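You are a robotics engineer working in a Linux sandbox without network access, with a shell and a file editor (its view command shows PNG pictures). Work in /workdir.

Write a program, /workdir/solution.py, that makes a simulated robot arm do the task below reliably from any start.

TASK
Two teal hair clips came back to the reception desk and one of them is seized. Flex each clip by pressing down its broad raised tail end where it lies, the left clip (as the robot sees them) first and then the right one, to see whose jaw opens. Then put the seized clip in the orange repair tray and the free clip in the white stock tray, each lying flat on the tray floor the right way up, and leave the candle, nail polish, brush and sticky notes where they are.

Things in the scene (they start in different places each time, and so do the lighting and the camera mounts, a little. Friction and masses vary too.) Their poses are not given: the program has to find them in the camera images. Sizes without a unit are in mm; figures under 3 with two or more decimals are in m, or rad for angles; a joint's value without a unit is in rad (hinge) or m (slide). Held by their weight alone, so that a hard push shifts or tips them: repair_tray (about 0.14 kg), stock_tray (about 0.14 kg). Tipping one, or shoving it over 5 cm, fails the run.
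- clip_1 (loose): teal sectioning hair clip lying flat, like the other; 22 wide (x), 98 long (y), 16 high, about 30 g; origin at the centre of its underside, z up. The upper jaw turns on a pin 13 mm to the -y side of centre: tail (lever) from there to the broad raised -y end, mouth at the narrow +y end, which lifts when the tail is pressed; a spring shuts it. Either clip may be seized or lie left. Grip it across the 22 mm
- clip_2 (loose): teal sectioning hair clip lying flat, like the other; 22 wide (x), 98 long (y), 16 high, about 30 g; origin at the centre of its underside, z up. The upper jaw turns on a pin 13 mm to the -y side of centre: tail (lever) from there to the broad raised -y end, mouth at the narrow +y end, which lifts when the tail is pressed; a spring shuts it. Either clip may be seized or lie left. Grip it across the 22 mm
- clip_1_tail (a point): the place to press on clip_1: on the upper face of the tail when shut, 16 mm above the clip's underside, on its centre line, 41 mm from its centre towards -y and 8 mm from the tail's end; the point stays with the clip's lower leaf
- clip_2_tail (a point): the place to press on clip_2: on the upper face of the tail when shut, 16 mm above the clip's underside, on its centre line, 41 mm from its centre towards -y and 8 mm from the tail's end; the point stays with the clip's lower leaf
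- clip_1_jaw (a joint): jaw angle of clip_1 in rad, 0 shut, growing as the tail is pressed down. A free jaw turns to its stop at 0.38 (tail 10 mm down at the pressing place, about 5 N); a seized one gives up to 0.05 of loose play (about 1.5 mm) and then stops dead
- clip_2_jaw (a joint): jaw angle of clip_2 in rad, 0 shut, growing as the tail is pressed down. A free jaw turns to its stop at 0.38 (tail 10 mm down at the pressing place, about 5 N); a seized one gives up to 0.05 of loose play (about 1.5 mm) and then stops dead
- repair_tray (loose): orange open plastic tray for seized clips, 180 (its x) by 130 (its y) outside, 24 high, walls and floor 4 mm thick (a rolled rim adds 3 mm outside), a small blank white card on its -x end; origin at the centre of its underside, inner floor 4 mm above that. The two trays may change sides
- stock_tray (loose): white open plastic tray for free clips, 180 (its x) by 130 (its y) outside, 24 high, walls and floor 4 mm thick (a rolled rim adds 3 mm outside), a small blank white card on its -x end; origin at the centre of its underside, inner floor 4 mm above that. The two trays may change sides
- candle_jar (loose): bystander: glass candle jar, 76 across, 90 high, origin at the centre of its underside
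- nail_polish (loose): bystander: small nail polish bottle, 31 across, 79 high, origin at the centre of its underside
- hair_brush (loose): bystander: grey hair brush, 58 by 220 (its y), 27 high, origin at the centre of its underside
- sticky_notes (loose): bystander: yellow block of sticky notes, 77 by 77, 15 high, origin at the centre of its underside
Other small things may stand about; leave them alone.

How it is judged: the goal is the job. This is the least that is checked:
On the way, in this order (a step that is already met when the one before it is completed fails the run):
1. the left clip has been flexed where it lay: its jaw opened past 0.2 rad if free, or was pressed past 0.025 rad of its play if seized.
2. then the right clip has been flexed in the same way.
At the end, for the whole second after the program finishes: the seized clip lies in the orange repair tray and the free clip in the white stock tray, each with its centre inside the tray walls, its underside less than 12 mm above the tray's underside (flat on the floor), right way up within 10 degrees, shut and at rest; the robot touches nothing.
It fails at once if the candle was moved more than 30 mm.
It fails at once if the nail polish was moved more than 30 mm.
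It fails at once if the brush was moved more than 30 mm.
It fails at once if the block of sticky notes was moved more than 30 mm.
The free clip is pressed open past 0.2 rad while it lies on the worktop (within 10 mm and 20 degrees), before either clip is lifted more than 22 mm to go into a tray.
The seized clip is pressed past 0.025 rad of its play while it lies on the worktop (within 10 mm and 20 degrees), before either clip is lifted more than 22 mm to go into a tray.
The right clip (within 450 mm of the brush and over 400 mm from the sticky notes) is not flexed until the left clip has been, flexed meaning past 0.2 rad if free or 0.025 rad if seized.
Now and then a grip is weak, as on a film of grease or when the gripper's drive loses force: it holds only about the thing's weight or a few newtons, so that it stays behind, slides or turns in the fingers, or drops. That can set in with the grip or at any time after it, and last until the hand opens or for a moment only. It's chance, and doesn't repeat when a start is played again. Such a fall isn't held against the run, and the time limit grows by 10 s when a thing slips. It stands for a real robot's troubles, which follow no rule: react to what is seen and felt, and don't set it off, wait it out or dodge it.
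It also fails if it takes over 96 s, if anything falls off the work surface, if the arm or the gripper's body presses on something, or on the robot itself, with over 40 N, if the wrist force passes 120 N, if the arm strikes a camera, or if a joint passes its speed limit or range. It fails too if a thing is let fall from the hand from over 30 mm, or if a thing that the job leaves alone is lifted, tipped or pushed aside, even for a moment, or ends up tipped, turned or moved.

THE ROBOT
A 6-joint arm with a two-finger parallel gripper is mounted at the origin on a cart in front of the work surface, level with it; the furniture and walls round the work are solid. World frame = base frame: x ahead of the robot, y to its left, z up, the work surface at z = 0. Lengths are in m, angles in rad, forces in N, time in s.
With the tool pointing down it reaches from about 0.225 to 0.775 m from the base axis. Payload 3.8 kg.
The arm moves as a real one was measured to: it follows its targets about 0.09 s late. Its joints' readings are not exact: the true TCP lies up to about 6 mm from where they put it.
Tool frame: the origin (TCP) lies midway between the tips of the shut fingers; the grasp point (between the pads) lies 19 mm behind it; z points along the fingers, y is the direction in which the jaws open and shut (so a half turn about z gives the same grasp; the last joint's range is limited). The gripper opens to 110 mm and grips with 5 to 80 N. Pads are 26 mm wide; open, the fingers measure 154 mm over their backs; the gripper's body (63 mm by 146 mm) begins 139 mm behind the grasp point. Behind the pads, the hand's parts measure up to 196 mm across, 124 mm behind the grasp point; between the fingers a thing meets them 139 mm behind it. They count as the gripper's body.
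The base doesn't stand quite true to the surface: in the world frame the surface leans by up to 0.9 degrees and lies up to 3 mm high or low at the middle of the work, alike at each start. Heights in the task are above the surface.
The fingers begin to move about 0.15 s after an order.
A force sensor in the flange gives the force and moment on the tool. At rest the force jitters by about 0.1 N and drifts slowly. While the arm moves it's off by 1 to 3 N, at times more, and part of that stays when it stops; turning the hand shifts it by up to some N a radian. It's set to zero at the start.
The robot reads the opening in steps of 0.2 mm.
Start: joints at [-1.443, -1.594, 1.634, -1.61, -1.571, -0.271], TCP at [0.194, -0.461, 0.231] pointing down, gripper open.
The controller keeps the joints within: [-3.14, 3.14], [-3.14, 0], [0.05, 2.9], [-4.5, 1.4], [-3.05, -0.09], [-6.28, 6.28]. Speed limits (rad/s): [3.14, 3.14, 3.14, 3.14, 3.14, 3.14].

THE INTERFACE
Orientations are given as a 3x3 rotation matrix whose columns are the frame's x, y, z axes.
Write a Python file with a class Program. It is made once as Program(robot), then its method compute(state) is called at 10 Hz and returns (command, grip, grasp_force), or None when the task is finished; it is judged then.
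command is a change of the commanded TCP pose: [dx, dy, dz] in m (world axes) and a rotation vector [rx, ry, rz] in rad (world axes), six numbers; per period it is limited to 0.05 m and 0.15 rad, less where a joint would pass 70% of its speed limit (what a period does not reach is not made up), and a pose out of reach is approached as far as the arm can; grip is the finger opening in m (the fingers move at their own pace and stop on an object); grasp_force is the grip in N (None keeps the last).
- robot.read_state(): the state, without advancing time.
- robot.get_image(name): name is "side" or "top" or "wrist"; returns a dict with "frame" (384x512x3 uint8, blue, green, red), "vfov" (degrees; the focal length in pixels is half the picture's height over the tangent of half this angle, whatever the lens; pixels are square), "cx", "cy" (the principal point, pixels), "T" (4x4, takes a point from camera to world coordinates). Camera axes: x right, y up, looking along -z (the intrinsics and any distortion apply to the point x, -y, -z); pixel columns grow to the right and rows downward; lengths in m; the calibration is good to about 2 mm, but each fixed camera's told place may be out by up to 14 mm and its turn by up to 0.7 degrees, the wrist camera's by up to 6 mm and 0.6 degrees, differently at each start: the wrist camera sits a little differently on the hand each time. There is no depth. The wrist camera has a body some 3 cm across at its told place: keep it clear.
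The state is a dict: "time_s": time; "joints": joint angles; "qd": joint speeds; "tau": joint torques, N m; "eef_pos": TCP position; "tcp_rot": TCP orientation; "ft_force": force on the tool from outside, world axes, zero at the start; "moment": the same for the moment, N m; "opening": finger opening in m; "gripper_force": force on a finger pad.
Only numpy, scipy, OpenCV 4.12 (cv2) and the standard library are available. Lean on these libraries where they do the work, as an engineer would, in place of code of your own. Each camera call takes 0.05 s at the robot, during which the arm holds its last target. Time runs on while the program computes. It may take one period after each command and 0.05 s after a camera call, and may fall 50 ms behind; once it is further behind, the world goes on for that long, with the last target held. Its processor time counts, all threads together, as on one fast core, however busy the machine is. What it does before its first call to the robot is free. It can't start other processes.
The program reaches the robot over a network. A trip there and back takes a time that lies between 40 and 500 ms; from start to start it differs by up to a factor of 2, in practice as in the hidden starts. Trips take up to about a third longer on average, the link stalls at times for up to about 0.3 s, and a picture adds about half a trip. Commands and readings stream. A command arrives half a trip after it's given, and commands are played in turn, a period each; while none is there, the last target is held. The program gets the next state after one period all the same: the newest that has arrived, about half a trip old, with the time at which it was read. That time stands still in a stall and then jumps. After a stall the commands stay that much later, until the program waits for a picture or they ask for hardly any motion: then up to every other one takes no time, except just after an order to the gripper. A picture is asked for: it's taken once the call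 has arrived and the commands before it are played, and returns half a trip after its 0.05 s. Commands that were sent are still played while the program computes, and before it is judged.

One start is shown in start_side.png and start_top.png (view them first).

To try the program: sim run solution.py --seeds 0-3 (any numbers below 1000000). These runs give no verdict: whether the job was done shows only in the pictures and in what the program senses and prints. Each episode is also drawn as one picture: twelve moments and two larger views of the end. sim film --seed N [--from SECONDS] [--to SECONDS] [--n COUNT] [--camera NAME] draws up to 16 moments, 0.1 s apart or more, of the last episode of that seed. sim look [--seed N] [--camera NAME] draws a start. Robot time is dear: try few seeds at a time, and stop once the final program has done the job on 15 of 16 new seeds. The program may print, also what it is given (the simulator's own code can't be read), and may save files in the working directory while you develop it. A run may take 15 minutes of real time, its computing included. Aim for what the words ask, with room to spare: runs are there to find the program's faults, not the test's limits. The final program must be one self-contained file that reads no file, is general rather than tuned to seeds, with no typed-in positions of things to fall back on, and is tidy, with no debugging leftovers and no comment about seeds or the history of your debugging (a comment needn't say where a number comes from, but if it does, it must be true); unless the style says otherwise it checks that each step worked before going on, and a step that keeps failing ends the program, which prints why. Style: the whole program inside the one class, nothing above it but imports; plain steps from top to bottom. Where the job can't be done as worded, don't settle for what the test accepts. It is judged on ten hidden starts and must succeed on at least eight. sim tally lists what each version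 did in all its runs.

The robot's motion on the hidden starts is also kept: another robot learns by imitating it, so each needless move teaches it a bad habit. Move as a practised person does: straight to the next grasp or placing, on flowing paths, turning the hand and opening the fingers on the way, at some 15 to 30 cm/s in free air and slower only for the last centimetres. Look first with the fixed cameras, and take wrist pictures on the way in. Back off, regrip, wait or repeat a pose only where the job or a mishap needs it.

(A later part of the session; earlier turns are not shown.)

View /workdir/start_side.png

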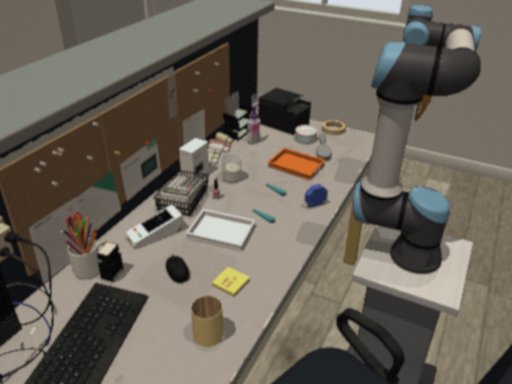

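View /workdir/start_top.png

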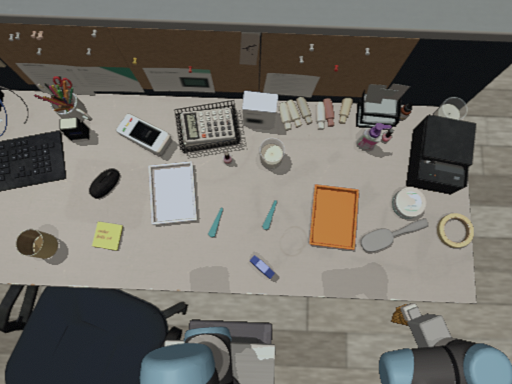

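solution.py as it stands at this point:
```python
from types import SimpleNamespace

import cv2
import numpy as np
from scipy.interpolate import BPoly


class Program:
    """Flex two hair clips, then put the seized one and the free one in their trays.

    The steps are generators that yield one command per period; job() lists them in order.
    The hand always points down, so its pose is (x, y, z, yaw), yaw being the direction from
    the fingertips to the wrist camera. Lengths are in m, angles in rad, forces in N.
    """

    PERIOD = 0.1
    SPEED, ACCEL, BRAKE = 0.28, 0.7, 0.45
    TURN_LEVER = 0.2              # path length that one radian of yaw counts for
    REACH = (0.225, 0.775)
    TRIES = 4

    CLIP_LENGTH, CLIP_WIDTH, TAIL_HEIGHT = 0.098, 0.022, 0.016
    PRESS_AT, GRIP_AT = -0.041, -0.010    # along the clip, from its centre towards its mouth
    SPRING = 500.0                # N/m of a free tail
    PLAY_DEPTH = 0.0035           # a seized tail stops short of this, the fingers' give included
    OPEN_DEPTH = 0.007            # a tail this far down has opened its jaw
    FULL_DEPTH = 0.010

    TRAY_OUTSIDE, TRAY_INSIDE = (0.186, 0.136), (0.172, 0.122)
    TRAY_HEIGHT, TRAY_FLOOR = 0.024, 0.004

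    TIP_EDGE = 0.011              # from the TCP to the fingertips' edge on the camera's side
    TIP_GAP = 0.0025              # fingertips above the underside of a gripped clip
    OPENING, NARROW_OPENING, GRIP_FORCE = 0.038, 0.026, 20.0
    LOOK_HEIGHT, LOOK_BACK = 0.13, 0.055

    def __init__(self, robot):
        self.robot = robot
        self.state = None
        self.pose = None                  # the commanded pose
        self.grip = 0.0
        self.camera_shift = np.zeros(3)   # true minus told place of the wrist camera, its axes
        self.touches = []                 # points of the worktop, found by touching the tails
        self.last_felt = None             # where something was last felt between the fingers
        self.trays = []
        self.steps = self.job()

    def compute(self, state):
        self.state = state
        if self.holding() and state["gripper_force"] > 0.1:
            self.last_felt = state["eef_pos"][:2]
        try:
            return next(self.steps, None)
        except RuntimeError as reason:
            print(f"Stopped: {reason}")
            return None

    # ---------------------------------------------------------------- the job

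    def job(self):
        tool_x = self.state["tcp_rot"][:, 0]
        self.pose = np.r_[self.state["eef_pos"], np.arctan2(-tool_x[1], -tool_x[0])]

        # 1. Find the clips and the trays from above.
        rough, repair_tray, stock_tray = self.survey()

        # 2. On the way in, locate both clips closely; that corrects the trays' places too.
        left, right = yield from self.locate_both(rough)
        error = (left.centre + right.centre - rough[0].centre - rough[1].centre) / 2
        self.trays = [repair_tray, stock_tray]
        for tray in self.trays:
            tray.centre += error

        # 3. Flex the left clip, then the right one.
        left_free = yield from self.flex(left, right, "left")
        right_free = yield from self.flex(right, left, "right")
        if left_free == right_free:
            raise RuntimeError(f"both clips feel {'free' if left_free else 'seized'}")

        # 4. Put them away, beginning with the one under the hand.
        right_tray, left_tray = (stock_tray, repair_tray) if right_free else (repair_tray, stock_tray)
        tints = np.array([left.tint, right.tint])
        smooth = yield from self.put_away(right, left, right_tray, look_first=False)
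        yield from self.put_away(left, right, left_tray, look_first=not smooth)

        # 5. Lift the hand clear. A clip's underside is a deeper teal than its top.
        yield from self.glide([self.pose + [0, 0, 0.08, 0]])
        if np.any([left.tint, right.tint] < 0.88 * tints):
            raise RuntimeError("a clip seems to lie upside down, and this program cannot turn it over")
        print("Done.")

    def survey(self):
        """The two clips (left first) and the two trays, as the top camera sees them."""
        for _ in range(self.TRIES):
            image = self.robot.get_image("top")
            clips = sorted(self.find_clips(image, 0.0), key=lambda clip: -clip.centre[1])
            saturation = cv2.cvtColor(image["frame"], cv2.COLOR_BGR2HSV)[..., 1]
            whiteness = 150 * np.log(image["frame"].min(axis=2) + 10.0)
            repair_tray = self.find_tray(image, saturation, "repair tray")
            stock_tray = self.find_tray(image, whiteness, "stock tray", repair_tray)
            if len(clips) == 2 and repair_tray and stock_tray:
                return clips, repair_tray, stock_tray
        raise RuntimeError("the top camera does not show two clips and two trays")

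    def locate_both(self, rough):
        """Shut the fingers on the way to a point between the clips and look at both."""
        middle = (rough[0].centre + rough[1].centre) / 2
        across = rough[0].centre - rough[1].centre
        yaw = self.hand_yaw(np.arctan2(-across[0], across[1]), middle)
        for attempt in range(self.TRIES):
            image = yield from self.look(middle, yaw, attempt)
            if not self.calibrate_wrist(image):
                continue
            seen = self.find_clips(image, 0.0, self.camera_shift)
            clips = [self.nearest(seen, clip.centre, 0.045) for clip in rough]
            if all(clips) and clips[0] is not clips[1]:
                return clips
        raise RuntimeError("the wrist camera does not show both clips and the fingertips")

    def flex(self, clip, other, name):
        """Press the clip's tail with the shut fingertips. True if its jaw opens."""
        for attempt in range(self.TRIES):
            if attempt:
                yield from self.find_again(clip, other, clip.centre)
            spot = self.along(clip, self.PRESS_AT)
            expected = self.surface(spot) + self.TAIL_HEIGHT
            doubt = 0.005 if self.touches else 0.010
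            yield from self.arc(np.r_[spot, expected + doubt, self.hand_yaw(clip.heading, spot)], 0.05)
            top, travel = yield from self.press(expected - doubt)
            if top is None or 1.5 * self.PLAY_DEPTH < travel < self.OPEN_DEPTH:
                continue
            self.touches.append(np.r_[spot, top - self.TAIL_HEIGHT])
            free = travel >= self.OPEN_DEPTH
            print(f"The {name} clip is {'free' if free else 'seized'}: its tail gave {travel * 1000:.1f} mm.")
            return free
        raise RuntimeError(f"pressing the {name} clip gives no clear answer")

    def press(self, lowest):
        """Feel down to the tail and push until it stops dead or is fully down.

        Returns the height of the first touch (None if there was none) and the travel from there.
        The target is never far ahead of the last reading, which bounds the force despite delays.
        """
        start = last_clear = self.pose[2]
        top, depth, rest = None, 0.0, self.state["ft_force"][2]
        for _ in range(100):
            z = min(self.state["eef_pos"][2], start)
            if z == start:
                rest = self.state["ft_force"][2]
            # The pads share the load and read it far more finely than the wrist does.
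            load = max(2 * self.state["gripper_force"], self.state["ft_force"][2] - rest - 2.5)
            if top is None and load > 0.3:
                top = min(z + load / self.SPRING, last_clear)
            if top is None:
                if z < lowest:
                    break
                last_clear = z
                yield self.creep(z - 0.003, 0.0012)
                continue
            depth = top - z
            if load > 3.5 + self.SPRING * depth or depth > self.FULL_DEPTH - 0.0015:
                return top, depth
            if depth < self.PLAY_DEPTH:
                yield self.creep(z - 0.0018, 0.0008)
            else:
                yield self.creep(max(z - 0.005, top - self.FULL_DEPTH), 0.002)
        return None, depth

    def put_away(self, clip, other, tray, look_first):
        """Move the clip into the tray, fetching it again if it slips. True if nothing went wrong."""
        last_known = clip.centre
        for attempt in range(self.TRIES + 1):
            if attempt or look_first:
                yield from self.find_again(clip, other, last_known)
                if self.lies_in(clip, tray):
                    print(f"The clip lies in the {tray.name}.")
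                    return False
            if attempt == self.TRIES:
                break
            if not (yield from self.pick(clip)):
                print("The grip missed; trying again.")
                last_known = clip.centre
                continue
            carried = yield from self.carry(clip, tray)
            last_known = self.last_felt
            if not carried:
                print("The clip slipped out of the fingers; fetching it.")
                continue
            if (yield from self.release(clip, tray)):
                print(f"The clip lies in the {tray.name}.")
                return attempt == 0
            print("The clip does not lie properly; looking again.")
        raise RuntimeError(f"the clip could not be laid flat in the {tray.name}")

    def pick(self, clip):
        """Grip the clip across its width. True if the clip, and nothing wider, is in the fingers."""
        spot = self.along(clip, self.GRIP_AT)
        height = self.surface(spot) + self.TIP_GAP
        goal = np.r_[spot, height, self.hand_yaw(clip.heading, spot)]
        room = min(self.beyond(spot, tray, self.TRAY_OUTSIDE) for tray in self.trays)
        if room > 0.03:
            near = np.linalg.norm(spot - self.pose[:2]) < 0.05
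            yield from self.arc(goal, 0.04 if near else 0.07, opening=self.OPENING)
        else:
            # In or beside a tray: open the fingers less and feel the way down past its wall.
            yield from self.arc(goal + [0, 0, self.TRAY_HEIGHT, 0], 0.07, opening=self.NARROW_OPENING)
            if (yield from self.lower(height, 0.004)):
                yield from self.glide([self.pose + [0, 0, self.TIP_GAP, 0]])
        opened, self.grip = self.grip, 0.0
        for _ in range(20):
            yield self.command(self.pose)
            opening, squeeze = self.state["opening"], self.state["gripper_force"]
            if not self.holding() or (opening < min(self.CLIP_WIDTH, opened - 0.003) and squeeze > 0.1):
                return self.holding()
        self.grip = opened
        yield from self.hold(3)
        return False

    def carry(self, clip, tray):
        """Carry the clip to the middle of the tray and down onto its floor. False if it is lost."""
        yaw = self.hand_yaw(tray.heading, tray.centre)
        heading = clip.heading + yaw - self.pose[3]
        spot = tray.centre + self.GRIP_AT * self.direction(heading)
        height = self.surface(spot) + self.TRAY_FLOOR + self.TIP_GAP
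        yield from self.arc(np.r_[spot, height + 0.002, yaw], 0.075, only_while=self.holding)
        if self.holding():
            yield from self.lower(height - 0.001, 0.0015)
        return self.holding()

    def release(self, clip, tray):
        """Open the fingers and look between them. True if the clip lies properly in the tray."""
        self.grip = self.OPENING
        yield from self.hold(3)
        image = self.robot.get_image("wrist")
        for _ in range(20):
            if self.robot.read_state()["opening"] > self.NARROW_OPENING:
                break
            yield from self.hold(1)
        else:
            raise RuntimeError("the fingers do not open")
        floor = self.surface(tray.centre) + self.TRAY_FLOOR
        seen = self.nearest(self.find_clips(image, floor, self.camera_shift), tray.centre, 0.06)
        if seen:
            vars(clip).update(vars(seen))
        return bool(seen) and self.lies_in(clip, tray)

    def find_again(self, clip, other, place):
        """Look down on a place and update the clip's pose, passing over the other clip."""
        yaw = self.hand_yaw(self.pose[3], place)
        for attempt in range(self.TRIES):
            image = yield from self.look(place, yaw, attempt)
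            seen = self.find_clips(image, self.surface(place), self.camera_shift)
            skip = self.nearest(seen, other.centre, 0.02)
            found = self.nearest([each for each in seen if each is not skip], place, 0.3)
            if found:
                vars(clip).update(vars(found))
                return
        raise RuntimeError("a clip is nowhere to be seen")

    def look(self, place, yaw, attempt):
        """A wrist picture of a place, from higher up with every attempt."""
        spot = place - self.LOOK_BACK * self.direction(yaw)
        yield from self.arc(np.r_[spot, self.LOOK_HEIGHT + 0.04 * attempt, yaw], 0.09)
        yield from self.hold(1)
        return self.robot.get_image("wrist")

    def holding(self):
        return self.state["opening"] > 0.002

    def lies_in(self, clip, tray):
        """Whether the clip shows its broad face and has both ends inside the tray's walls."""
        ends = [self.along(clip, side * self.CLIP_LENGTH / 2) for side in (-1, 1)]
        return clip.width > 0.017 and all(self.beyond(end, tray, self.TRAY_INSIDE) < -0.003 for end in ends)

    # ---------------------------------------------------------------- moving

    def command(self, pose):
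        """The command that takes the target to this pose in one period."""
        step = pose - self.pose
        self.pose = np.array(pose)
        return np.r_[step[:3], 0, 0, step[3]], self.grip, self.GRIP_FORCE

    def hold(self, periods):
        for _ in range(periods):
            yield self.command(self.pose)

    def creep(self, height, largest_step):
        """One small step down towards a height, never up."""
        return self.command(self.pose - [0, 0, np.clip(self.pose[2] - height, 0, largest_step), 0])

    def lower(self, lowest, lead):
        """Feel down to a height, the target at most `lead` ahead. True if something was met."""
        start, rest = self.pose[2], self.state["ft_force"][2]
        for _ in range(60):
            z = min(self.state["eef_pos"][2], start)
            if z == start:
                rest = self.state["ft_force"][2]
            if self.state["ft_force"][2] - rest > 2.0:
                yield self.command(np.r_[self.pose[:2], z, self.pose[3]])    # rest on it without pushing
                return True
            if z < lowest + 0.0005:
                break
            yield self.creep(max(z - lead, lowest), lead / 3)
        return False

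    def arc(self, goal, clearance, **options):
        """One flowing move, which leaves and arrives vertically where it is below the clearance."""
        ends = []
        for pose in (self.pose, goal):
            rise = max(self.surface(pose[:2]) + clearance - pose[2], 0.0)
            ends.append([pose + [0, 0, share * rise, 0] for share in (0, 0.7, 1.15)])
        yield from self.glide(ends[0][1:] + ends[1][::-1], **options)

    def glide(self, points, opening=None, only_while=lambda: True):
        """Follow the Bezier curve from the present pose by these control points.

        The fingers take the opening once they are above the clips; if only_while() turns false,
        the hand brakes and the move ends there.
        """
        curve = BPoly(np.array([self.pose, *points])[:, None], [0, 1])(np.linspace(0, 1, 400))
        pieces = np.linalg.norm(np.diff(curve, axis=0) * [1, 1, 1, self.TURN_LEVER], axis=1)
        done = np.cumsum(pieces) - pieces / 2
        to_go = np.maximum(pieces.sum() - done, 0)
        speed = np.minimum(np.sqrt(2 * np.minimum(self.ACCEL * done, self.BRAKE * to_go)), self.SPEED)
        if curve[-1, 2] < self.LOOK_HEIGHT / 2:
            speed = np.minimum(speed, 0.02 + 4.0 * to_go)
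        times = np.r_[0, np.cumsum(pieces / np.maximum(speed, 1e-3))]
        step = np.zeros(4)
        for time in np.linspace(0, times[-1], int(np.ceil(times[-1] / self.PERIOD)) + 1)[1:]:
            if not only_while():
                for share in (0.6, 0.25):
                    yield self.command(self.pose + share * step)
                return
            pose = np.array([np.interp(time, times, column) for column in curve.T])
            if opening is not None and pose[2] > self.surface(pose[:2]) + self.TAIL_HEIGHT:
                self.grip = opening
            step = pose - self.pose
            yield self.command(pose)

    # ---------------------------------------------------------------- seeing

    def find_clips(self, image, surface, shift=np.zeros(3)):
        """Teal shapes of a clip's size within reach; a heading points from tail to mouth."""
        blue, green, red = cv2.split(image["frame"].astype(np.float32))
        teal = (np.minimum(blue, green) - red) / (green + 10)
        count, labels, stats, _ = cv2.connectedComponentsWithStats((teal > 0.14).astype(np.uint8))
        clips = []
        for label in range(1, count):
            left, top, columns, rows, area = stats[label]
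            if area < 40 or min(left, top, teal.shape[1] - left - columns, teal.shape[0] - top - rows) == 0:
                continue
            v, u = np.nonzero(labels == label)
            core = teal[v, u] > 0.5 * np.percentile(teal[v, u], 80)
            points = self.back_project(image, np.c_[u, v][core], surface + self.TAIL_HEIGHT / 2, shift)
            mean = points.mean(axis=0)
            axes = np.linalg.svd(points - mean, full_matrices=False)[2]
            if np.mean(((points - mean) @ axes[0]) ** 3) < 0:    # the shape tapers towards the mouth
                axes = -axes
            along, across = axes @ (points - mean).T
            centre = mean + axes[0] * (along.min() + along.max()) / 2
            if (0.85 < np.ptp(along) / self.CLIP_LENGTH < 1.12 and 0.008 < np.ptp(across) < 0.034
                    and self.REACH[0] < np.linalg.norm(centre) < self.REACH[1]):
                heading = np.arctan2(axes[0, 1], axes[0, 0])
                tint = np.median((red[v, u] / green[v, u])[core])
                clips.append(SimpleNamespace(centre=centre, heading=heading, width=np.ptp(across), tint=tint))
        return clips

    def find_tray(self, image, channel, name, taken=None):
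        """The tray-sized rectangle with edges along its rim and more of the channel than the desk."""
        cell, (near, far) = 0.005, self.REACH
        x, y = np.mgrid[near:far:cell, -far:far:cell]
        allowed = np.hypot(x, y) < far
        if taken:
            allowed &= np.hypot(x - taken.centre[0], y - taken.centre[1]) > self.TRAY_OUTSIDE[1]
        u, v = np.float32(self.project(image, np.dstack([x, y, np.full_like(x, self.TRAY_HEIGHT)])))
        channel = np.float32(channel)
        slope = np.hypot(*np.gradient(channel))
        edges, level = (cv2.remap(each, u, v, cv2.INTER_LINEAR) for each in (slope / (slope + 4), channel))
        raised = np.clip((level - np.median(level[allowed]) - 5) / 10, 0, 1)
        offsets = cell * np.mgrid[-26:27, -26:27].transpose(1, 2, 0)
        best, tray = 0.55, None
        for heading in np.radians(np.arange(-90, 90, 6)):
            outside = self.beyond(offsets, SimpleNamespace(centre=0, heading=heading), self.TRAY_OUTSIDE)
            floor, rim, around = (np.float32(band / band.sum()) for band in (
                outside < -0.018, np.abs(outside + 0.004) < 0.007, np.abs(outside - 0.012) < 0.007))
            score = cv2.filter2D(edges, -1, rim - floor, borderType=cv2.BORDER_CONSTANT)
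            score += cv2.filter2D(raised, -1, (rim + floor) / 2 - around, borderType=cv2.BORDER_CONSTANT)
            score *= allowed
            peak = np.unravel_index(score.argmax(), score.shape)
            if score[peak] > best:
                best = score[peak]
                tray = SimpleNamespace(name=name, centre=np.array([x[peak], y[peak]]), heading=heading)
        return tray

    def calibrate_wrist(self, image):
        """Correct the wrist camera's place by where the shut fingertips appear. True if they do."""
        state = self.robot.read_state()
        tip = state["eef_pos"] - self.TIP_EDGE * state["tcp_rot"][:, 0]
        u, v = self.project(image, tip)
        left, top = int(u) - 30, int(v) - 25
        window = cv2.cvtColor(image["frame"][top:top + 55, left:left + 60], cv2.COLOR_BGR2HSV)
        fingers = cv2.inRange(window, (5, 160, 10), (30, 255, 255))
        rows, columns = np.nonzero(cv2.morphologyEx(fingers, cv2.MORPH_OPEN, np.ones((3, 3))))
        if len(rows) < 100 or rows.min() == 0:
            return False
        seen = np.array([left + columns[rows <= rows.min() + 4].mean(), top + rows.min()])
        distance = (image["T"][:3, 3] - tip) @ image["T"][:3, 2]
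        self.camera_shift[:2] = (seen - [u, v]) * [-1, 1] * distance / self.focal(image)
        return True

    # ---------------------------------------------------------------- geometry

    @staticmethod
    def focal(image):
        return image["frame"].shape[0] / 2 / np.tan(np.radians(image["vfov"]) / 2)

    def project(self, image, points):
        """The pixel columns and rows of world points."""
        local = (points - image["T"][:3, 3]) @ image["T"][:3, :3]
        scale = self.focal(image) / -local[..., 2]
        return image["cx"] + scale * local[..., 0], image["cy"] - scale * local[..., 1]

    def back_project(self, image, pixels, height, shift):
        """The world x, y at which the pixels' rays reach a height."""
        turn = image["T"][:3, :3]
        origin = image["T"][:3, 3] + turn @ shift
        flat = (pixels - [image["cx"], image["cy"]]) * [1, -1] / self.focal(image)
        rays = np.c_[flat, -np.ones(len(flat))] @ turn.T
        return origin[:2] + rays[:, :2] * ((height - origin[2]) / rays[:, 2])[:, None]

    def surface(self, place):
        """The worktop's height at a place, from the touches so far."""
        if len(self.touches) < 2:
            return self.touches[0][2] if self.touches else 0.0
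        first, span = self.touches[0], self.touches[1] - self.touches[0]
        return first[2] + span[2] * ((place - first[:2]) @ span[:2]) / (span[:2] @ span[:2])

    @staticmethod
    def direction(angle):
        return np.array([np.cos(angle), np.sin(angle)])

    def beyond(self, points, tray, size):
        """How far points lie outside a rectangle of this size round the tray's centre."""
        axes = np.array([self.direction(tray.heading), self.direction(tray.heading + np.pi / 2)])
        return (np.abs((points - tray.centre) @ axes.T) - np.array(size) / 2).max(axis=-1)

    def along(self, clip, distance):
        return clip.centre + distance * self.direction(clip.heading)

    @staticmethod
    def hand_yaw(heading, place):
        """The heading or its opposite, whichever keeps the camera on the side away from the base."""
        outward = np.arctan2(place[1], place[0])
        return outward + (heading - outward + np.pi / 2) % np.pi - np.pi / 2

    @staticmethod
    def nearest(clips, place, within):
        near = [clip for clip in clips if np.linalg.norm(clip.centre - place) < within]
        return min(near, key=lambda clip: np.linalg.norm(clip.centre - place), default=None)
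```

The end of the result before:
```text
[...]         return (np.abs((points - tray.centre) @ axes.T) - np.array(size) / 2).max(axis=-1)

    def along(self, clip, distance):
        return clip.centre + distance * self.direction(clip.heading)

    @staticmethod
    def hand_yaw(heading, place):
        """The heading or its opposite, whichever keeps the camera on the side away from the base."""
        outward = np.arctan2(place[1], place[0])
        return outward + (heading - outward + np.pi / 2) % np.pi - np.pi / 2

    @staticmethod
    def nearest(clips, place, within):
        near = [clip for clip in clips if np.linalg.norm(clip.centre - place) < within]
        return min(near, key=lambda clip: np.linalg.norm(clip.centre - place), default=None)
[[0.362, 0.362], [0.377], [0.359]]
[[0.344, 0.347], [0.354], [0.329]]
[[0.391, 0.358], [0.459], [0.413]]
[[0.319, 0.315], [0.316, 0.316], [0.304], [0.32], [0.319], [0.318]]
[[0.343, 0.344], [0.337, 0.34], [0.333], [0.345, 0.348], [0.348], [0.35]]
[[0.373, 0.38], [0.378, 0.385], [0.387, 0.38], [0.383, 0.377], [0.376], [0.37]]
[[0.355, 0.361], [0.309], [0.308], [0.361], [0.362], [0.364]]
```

```bash
cd /workdir; python3 - <<'E'
s=open('solution.py').read()
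def rep(a,b):
    global s
    assert s.count(a)==1,a
    s=s.replace(a,b)
rep("""            yield self.command(self.pose)
            opening, squeeze""","""            yield from self.hold(1)
            if np.linalg.norm(self.state["eef_pos"] - self.pose[:3]) > 0.005:
                continue    # this reading is from before the hand arrived
            opening, squeeze""")
rep("tints = np.array([left.tint, right.tint])","top_tint = min(left.tint, right.tint)")
rep("        yield from self.put_away(left,","        smooth &= yield from self.put_away(left,")
rep("# 5. Lift the hand clear. A clip's underside is a deeper teal than its top.","# 5. Lift the hand clear. A fallen clip may have turned over: its underside is a deeper teal.")
rep("if np.any([left.tint, right.tint] < 0.88 * tints):","if not smooth and min(left.tint, right.tint) < 0.9 * top_tint:")
open('solution.py','w').write(s)
E
sim run solution.py --seeds 200-207
```

```text
seed 200: ran (22.97 s, 0.33 s of it while the program computed)
  peaks (forces smoothed over 0.04 s; joint_speed as a share of its limit): {'wrist_N': 13.98, 'joint_speed': 0.35}
  printed:
    The left clip is seized: its tail gave 2.6 mm.
    The right clip is free: its tail gave 9.1 mm.
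    The clip lies in the stock tray.
    The clip lies in the repair tray.
    Done.
seed 201: ran (22.02 s, 0.28 s of it while the program computed)
  peaks (forces smoothed over 0.04 s; joint_speed as a share of its limit): {'wrist_N': 17.72, 'joint_speed': 0.19}
  printed:
    The left clip is free: its tail gave 8.6 mm.
    The right clip is seized: its tail gave 2.6 mm.
    The clip lies in the repair tray.
    The clip lies in the stock tray.
    Done.
seed 202: ran (20.81 s, 0.26 s of it while the program computed)
  peaks (forces smoothed over 0.04 s; joint_speed as a share of its limit): {'wrist_N': 12.04, 'joint_speed': 0.27}
  printed:
    The left clip is free: its tail gave 9.3 mm.
    The right clip is seized: its tail gave 2.8 mm.
    The clip lies in the repair tray.
    The clip lies in the stock tray.
    Done.
seed 203: ran (27.16 s, 0.31 s of it while the program computed)
  peaks (forces smoothed over 0.04 s; joint_speed as a share of its limit): {'wrist_N': 32.02, 'joint_speed': 0.29}
  printed:
    The left clip is free: its tail gave 9.2 mm.
    The right clip is seized: its tail gave 2.7 mm.
    The clip lies in the repair tray.
    The clip lies in the stock tray.
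    Done.
seed 204: ran (22.14 s, 0.28 s of it while the program computed)
  peaks (forces smoothed over 0.04 s; joint_speed as a share of its limit): {'wrist_N': 15.9, 'joint_speed': 0.39}
  printed:
    The left clip is free: its tail gave 8.7 mm.
    The right clip is seized: its tail gave 3.2 mm.
    The clip lies in the repair tray.
    The clip lies in the stock tray.
    Done.
seed 205: ran (22.07 s, 0.28 s of it while the program computed)
  peaks (forces smoothed over 0.04 s; joint_speed as a share of its limit): {'wrist_N': 15.47, 'joint_speed': 0.29}
  printed:
    The left clip is seized: its tail gave 2.7 mm.
    The right clip is free: its tail gave 9.0 mm.
    The clip lies in the stock tray.
    The clip lies in the repair tray.
    Done.
seed 206: ran (23.51 s, 0.23 s of it while the program computed)
  peaks (forces smoothed over 0.04 s; joint_speed as a share of its limit): {'wrist_N': 17.59, 'joint_speed': 0.21}
  printed:
    The left clip is free: its tail gave 9.0 mm.
    The right clip is seized: its tail gave 2.9 mm.
    The clip lies in the repair tray.
    The clip lies in the stock tray.
    Done.
seed 207: ran (20.89 s, 0.29 s of it while the program computed)
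  peaks (forces smoothed over 0.04 s; joint_speed as a share of its limit): {'wrist_N': 12.46, 'joint_speed': 0.37}
  printed:
    The left clip is seized: its tail gave 2.4 mm.
    The right clip is free: its tail gave 9.1 mm.
    The clip lies in the stock tray.
    The clip lies in the repair tray.
    Done.
seed 200 drawn, picture: /workdir/pics/film_23_200.png
seed 201 drawn, picture: /workdir/pics/film_23_201.png
seed 202 drawn, picture: /workdir/pics/film_23_202.png
seed 203 drawn, picture: /workdir/pics/film_23_203.png
seed 204 drawn, picture: /workdir/pics/film_23_204.png
seed 205 drawn, picture: /workdir/pics/film_23_205.png
seed 206 drawn, picture: /workdir/pics/film_23_206.png
seed 207 drawn, picture: /workdir/pics/film_23_207.png
8 run
```

```bash
cd /workdir; cat > ends.py <<'E'
import cv2,sys,numpy as np
o=[cv2.resize(cv2.imread(f)[675:],None,fx=.75,fy=.75,interpolation=cv2.INTER_AREA) for f in sys.argv[1:]]
cv2.imwrite('pics/a.png',np.vstack([np.hstack(o[i:i+2]) for i in range(0,len(o),2)]))
E
python3 ends.py pics/film_23_20?.png; sim film --seed 203 --from 10 --to 26 --n 16 --camera wrist
```

View /workdir/pics/a.png

```text
picture: /workdir/pics/part_2_203.png
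```

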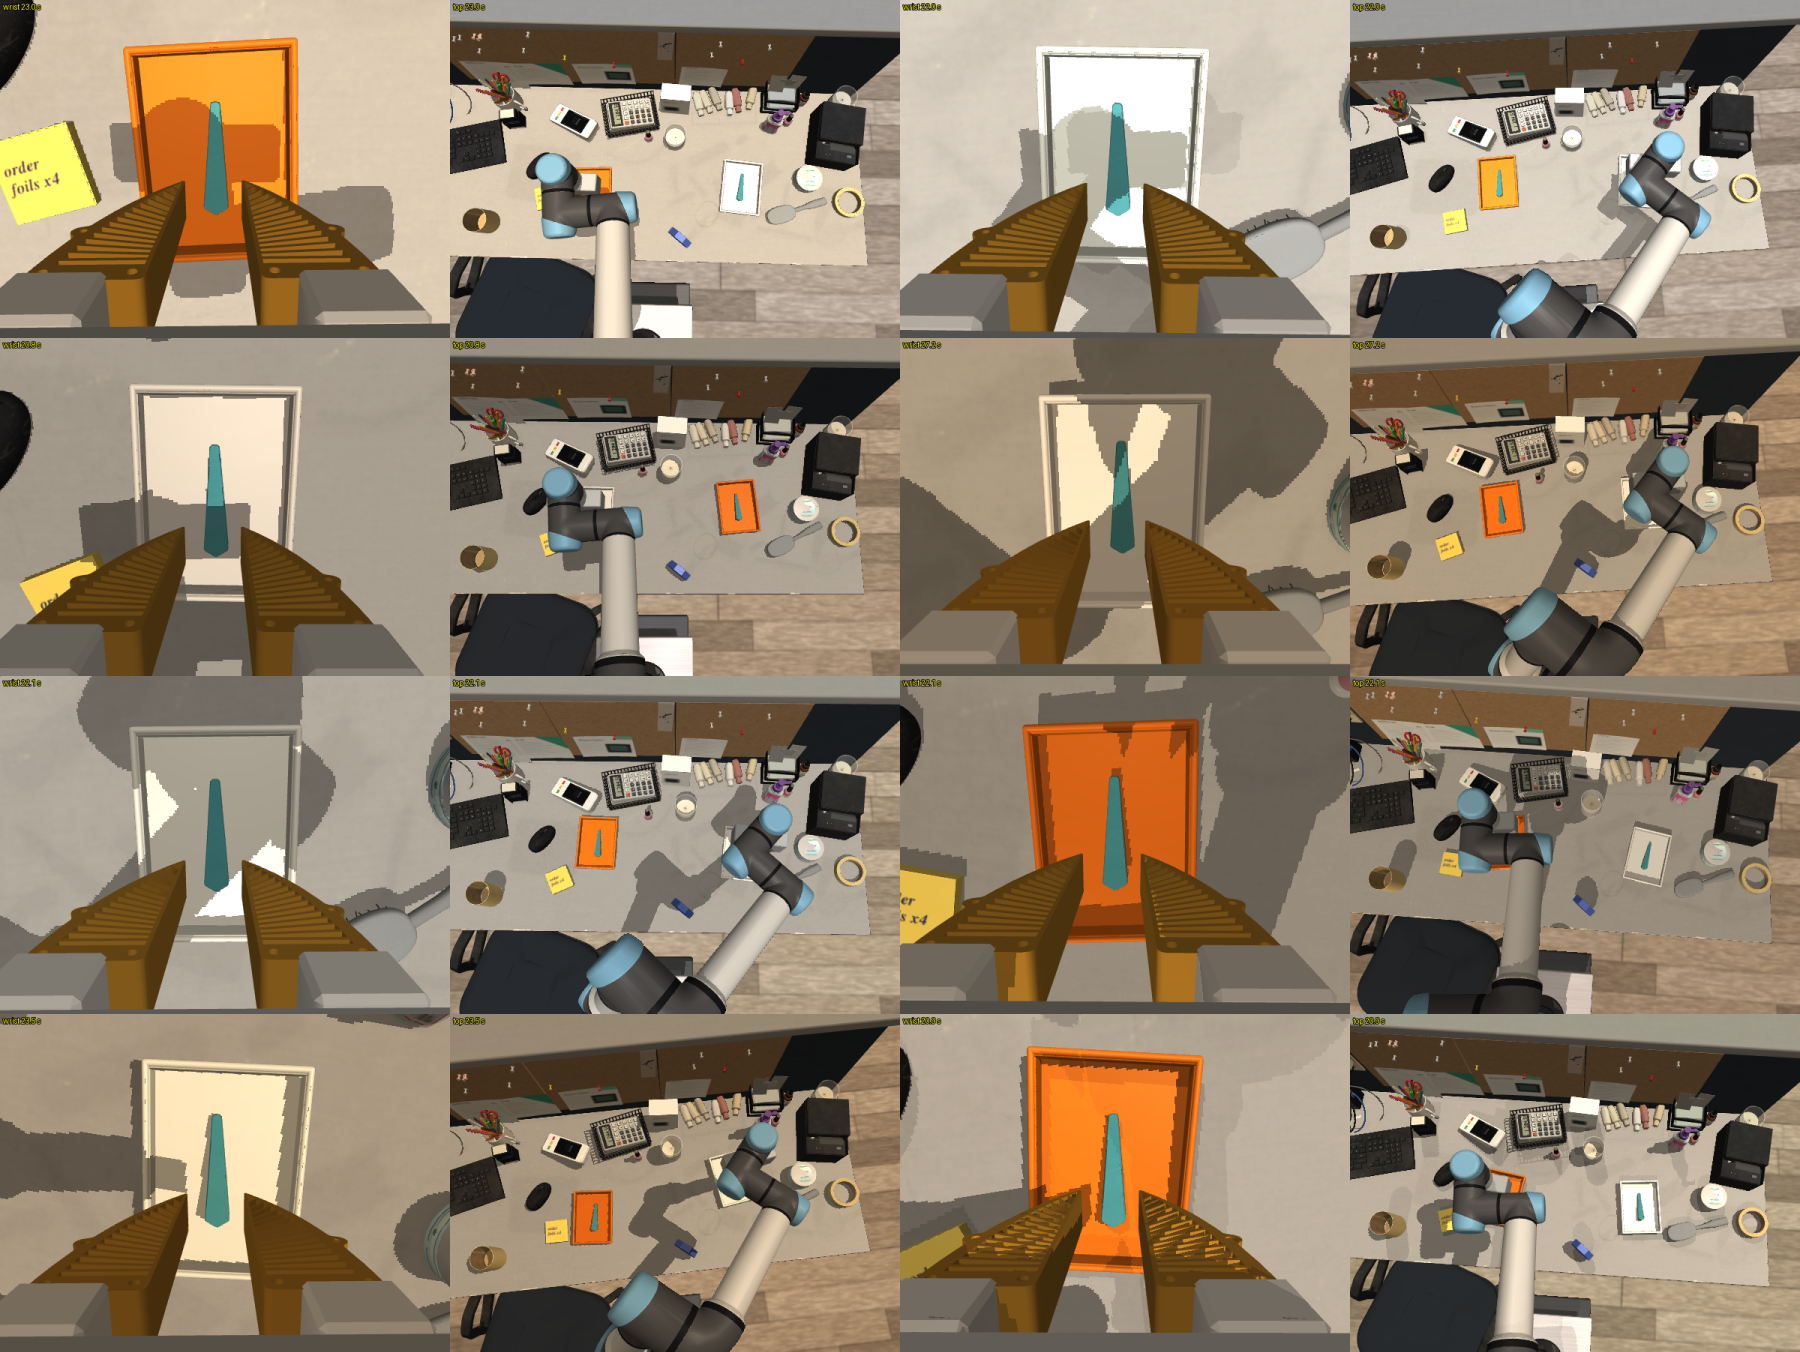

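View /workdir/pics/part_2_203.png

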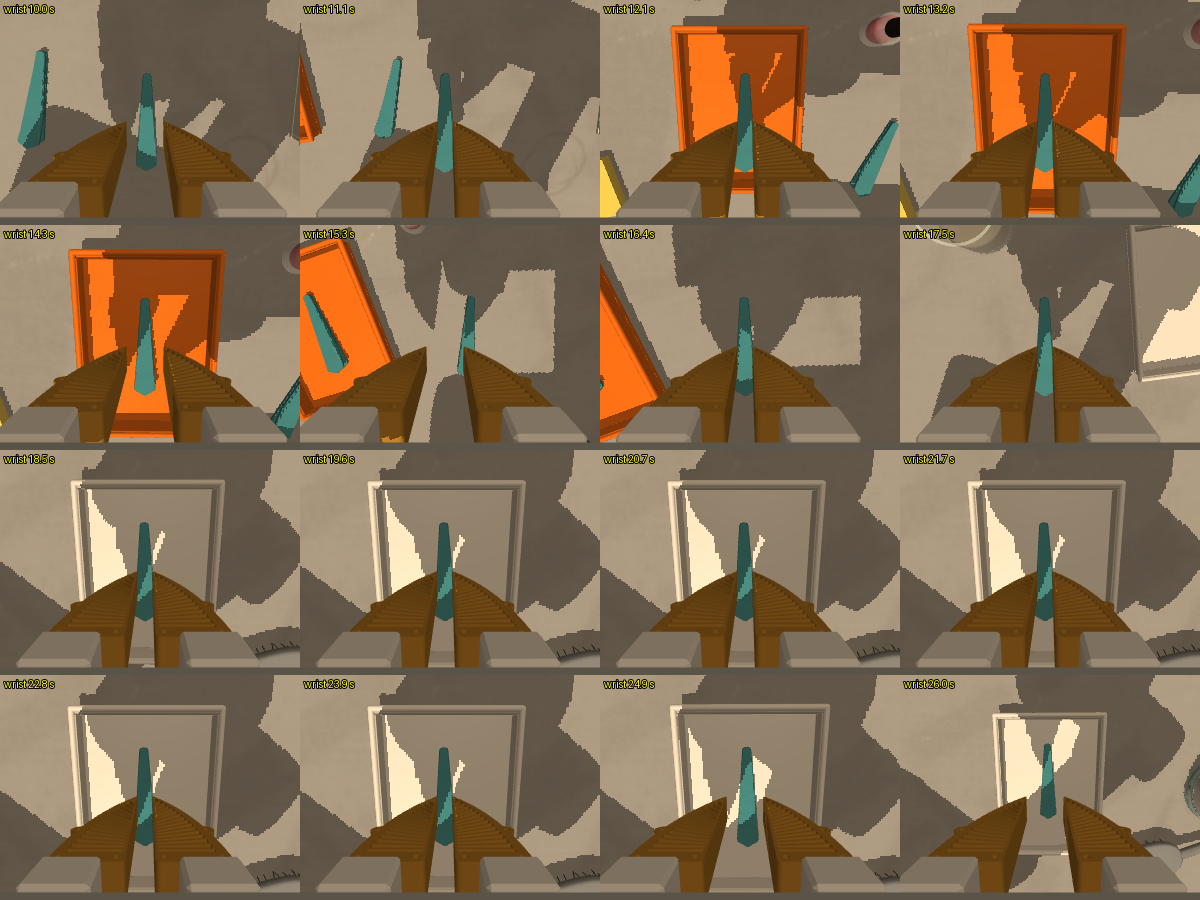

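```bash
cd /workdir; python3 - <<'E'
s=open('solution.py').read()
def rep(a,b):
    global s
    assert s.count(a)==1,a
    s=s.replace(a,b)
rep("""        for _ in range(60):
            z = min(self.state["eef_pos"][2], start)
            if z == start:
                rest""","""        for _ in range(60):
            z = min(self.state["eef_pos"][2], start)
            if self.state["eef_pos"][2] > start + 0.005:    # still well clear
                rest""")
rep("height + 0.002, yaw","height + 0.003, yaw")
rep("self.lower(height - 0.001, 0.0015)","self.lower(height - 0.0015, 0.0016)")
open('solution.py','w').write(s)
E
sim run solution.py --seeds 203; sim run solution.py --seeds 300-307
```

```text
seed 203: ran (21.72 s, 0.28 s of it while the program computed)
  peaks (forces smoothed over 0.04 s; joint_speed as a share of its limit): {'wrist_N': 13.19, 'joint_speed': 0.29}
  printed:
    The left clip is free: its tail gave 8.9 mm.
    The right clip is seized: its tail gave 3.4 mm.
    The clip lies in the repair tray.
    The clip lies in the stock tray.
    Done.
seed 203 drawn, picture: /workdir/pics/film_24_203.png
1 run
seed 300: ran (23.37 s, 0.28 s of it while the program computed)
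  peaks (forces smoothed over 0.04 s; joint_speed as a share of its limit): {'wrist_N': 17.03, 'joint_speed': 0.37}
  printed:
    The left clip is free: its tail gave 9.4 mm.
    The right clip is seized: its tail gave 3.1 mm.
    The clip lies in the repair tray.
    The clip lies in the stock tray.
    Done.
seed 301: ran (21.31 s, 0.28 s of it while the program computed)
  peaks (forces smoothed over 0.04 s; joint_speed as a share of its limit): {'wrist_N': 14.63, 'joint_speed': 0.43}
  printed:
    The left clip is seized: its tail gave 2.8 mm.
    The right clip is free: its tail gave 9.0 mm.
    The clip does not lie properly; looking again.
    Stopped: a clip is nowhere to be seen
seed 302: ran (24.72 s, 0.27 s of it while the program computed)
  peaks (forces smoothed over 0.04 s; joint_speed as a share of its limit): {'wrist_N': 16.65, 'joint_speed': 0.38}
  printed:
    The left clip is free: its tail gave 9.0 mm.
    The right clip is seized: its tail gave 2.7 mm.
    The clip lies in the repair tray.
    The clip lies in the stock tray.
    Done.
seed 303: ran (21.58 s, 0.28 s of it while the program computed)
  peaks (forces smoothed over 0.04 s; joint_speed as a share of its limit): {'wrist_N': 17.61, 'joint_speed': 0.22}
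  printed:
    The left clip is seized: its tail gave 2.8 mm.
    The right clip is free: its tail gave 8.8 mm.
    The clip lies in the stock tray.
    The clip lies in the repair tray.
    Done.
seed 304: ran (23.11 s, 0.28 s of it while the program computed)
  peaks (forces smoothed over 0.04 s; joint_speed as a share of its limit): {'wrist_N': 14.52, 'joint_speed': 0.2}
  printed:
    The left clip is free: its tail gave 8.9 mm.
    The right clip is seized: its tail gave 3.8 mm.
    The clip lies in the repair tray.
    The clip lies in the stock tray.
    Done.
seed 305: ran (24.07 s, 0.28 s of it while the program computed)
  peaks (forces smoothed over 0.04 s; joint_speed as a share of its limit): {'wrist_N': 16.31, 'joint_speed': 0.19}
  printed:
    The left clip is seized: its tail gave 2.6 mm.
    The right clip is free: its tail gave 8.8 mm.
    The clip lies in the stock tray.
    The clip lies in the repair tray.
    Done.
seed 306: ran (24.26 s, 0.26 s of it while the program computed)
  peaks (forces smoothed over 0.04 s; joint_speed as a share of its limit): {'wrist_N': 14.31, 'joint_speed': 0.41}
  printed:
    The left clip is seized: its tail gave 2.6 mm.
    The right clip is free: its tail gave 8.5 mm.
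    The clip lies in the stock tray.
    The clip lies in the repair tray.
    Done.
seed 307: ran (22.55 s, 0.29 s of it while the program computed)
  peaks (forces smoothed over 0.04 s; joint_speed as a share of its limit): {'wrist_N': 14.84, 'joint_speed': 0.19}
  printed:
    The left clip is free: its tail gave 8.5 mm.
    The right clip is seized: its tail gave 2.6 mm.
    The clip lies in the repair tray.
    The clip lies in the stock tray.
    Done.
seed 300 drawn, picture: /workdir/pics/film_32_300.png
seed 301 drawn, picture: /workdir/pics/film_32_301.png
seed 302 drawn, picture: /workdir/pics/film_32_302.png
seed 303 drawn, picture: /workdir/pics/film_32_303.png
seed 304 drawn, picture: /workdir/pics/film_32_304.png
seed 305 drawn, picture: /workdir/pics/film_32_305.png
seed 306 drawn, picture: /workdir/pics/film_32_306.png
seed 307 drawn, picture: /workdir/pics/film_32_307.png
8 run
```

View /workdir/pics/film_32_301.png

```bash
cd /workdir; sim film --seed 301 --from 9 --to 18 --n 16 --camera wrist
```

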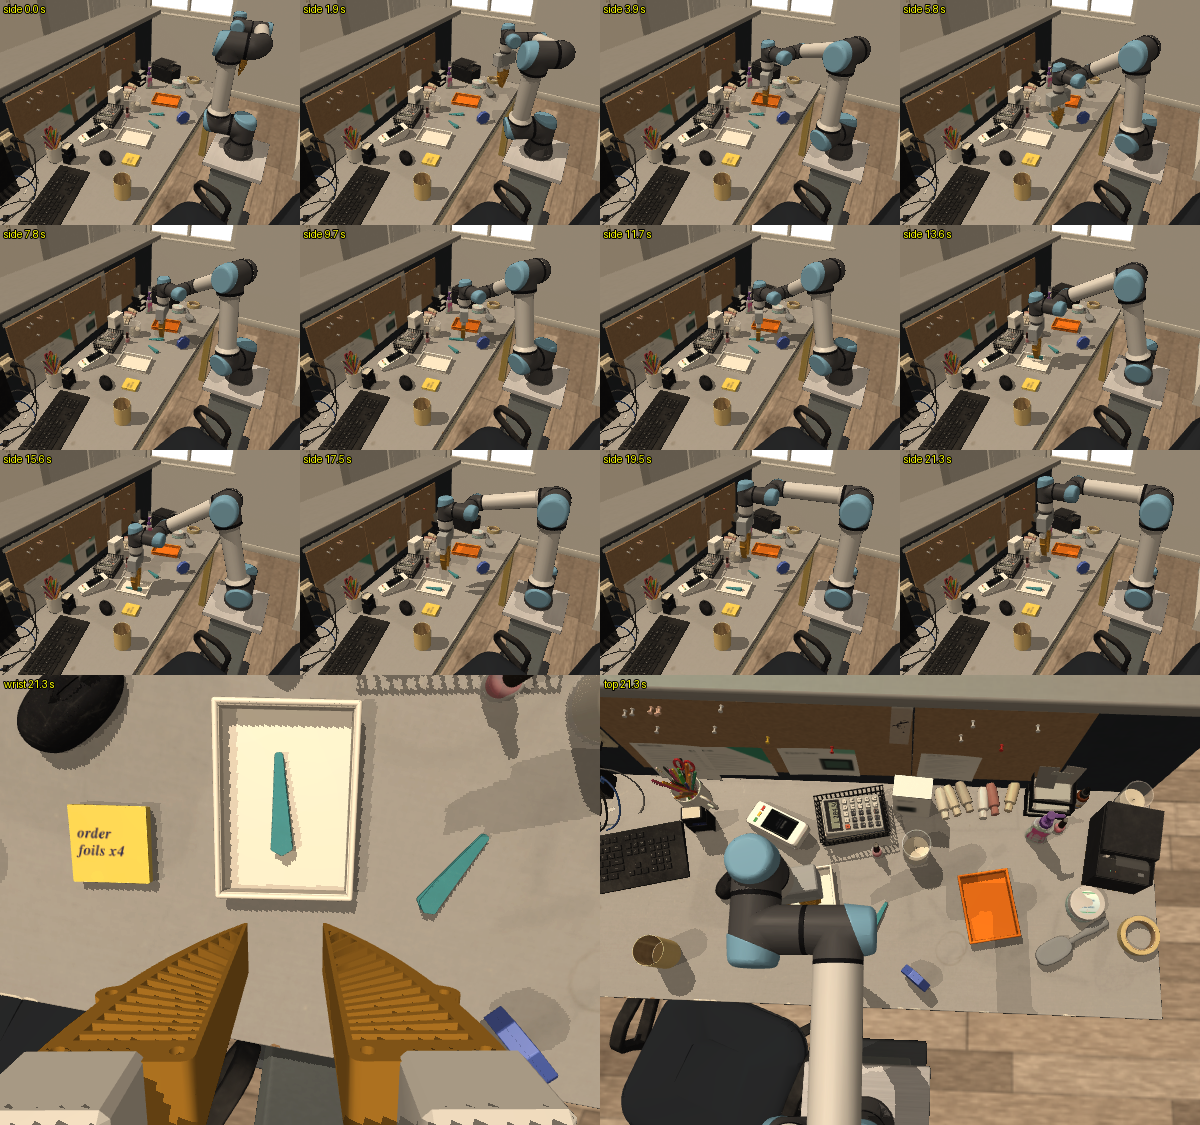

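```text
picture: /workdir/pics/part_3_301.png
```

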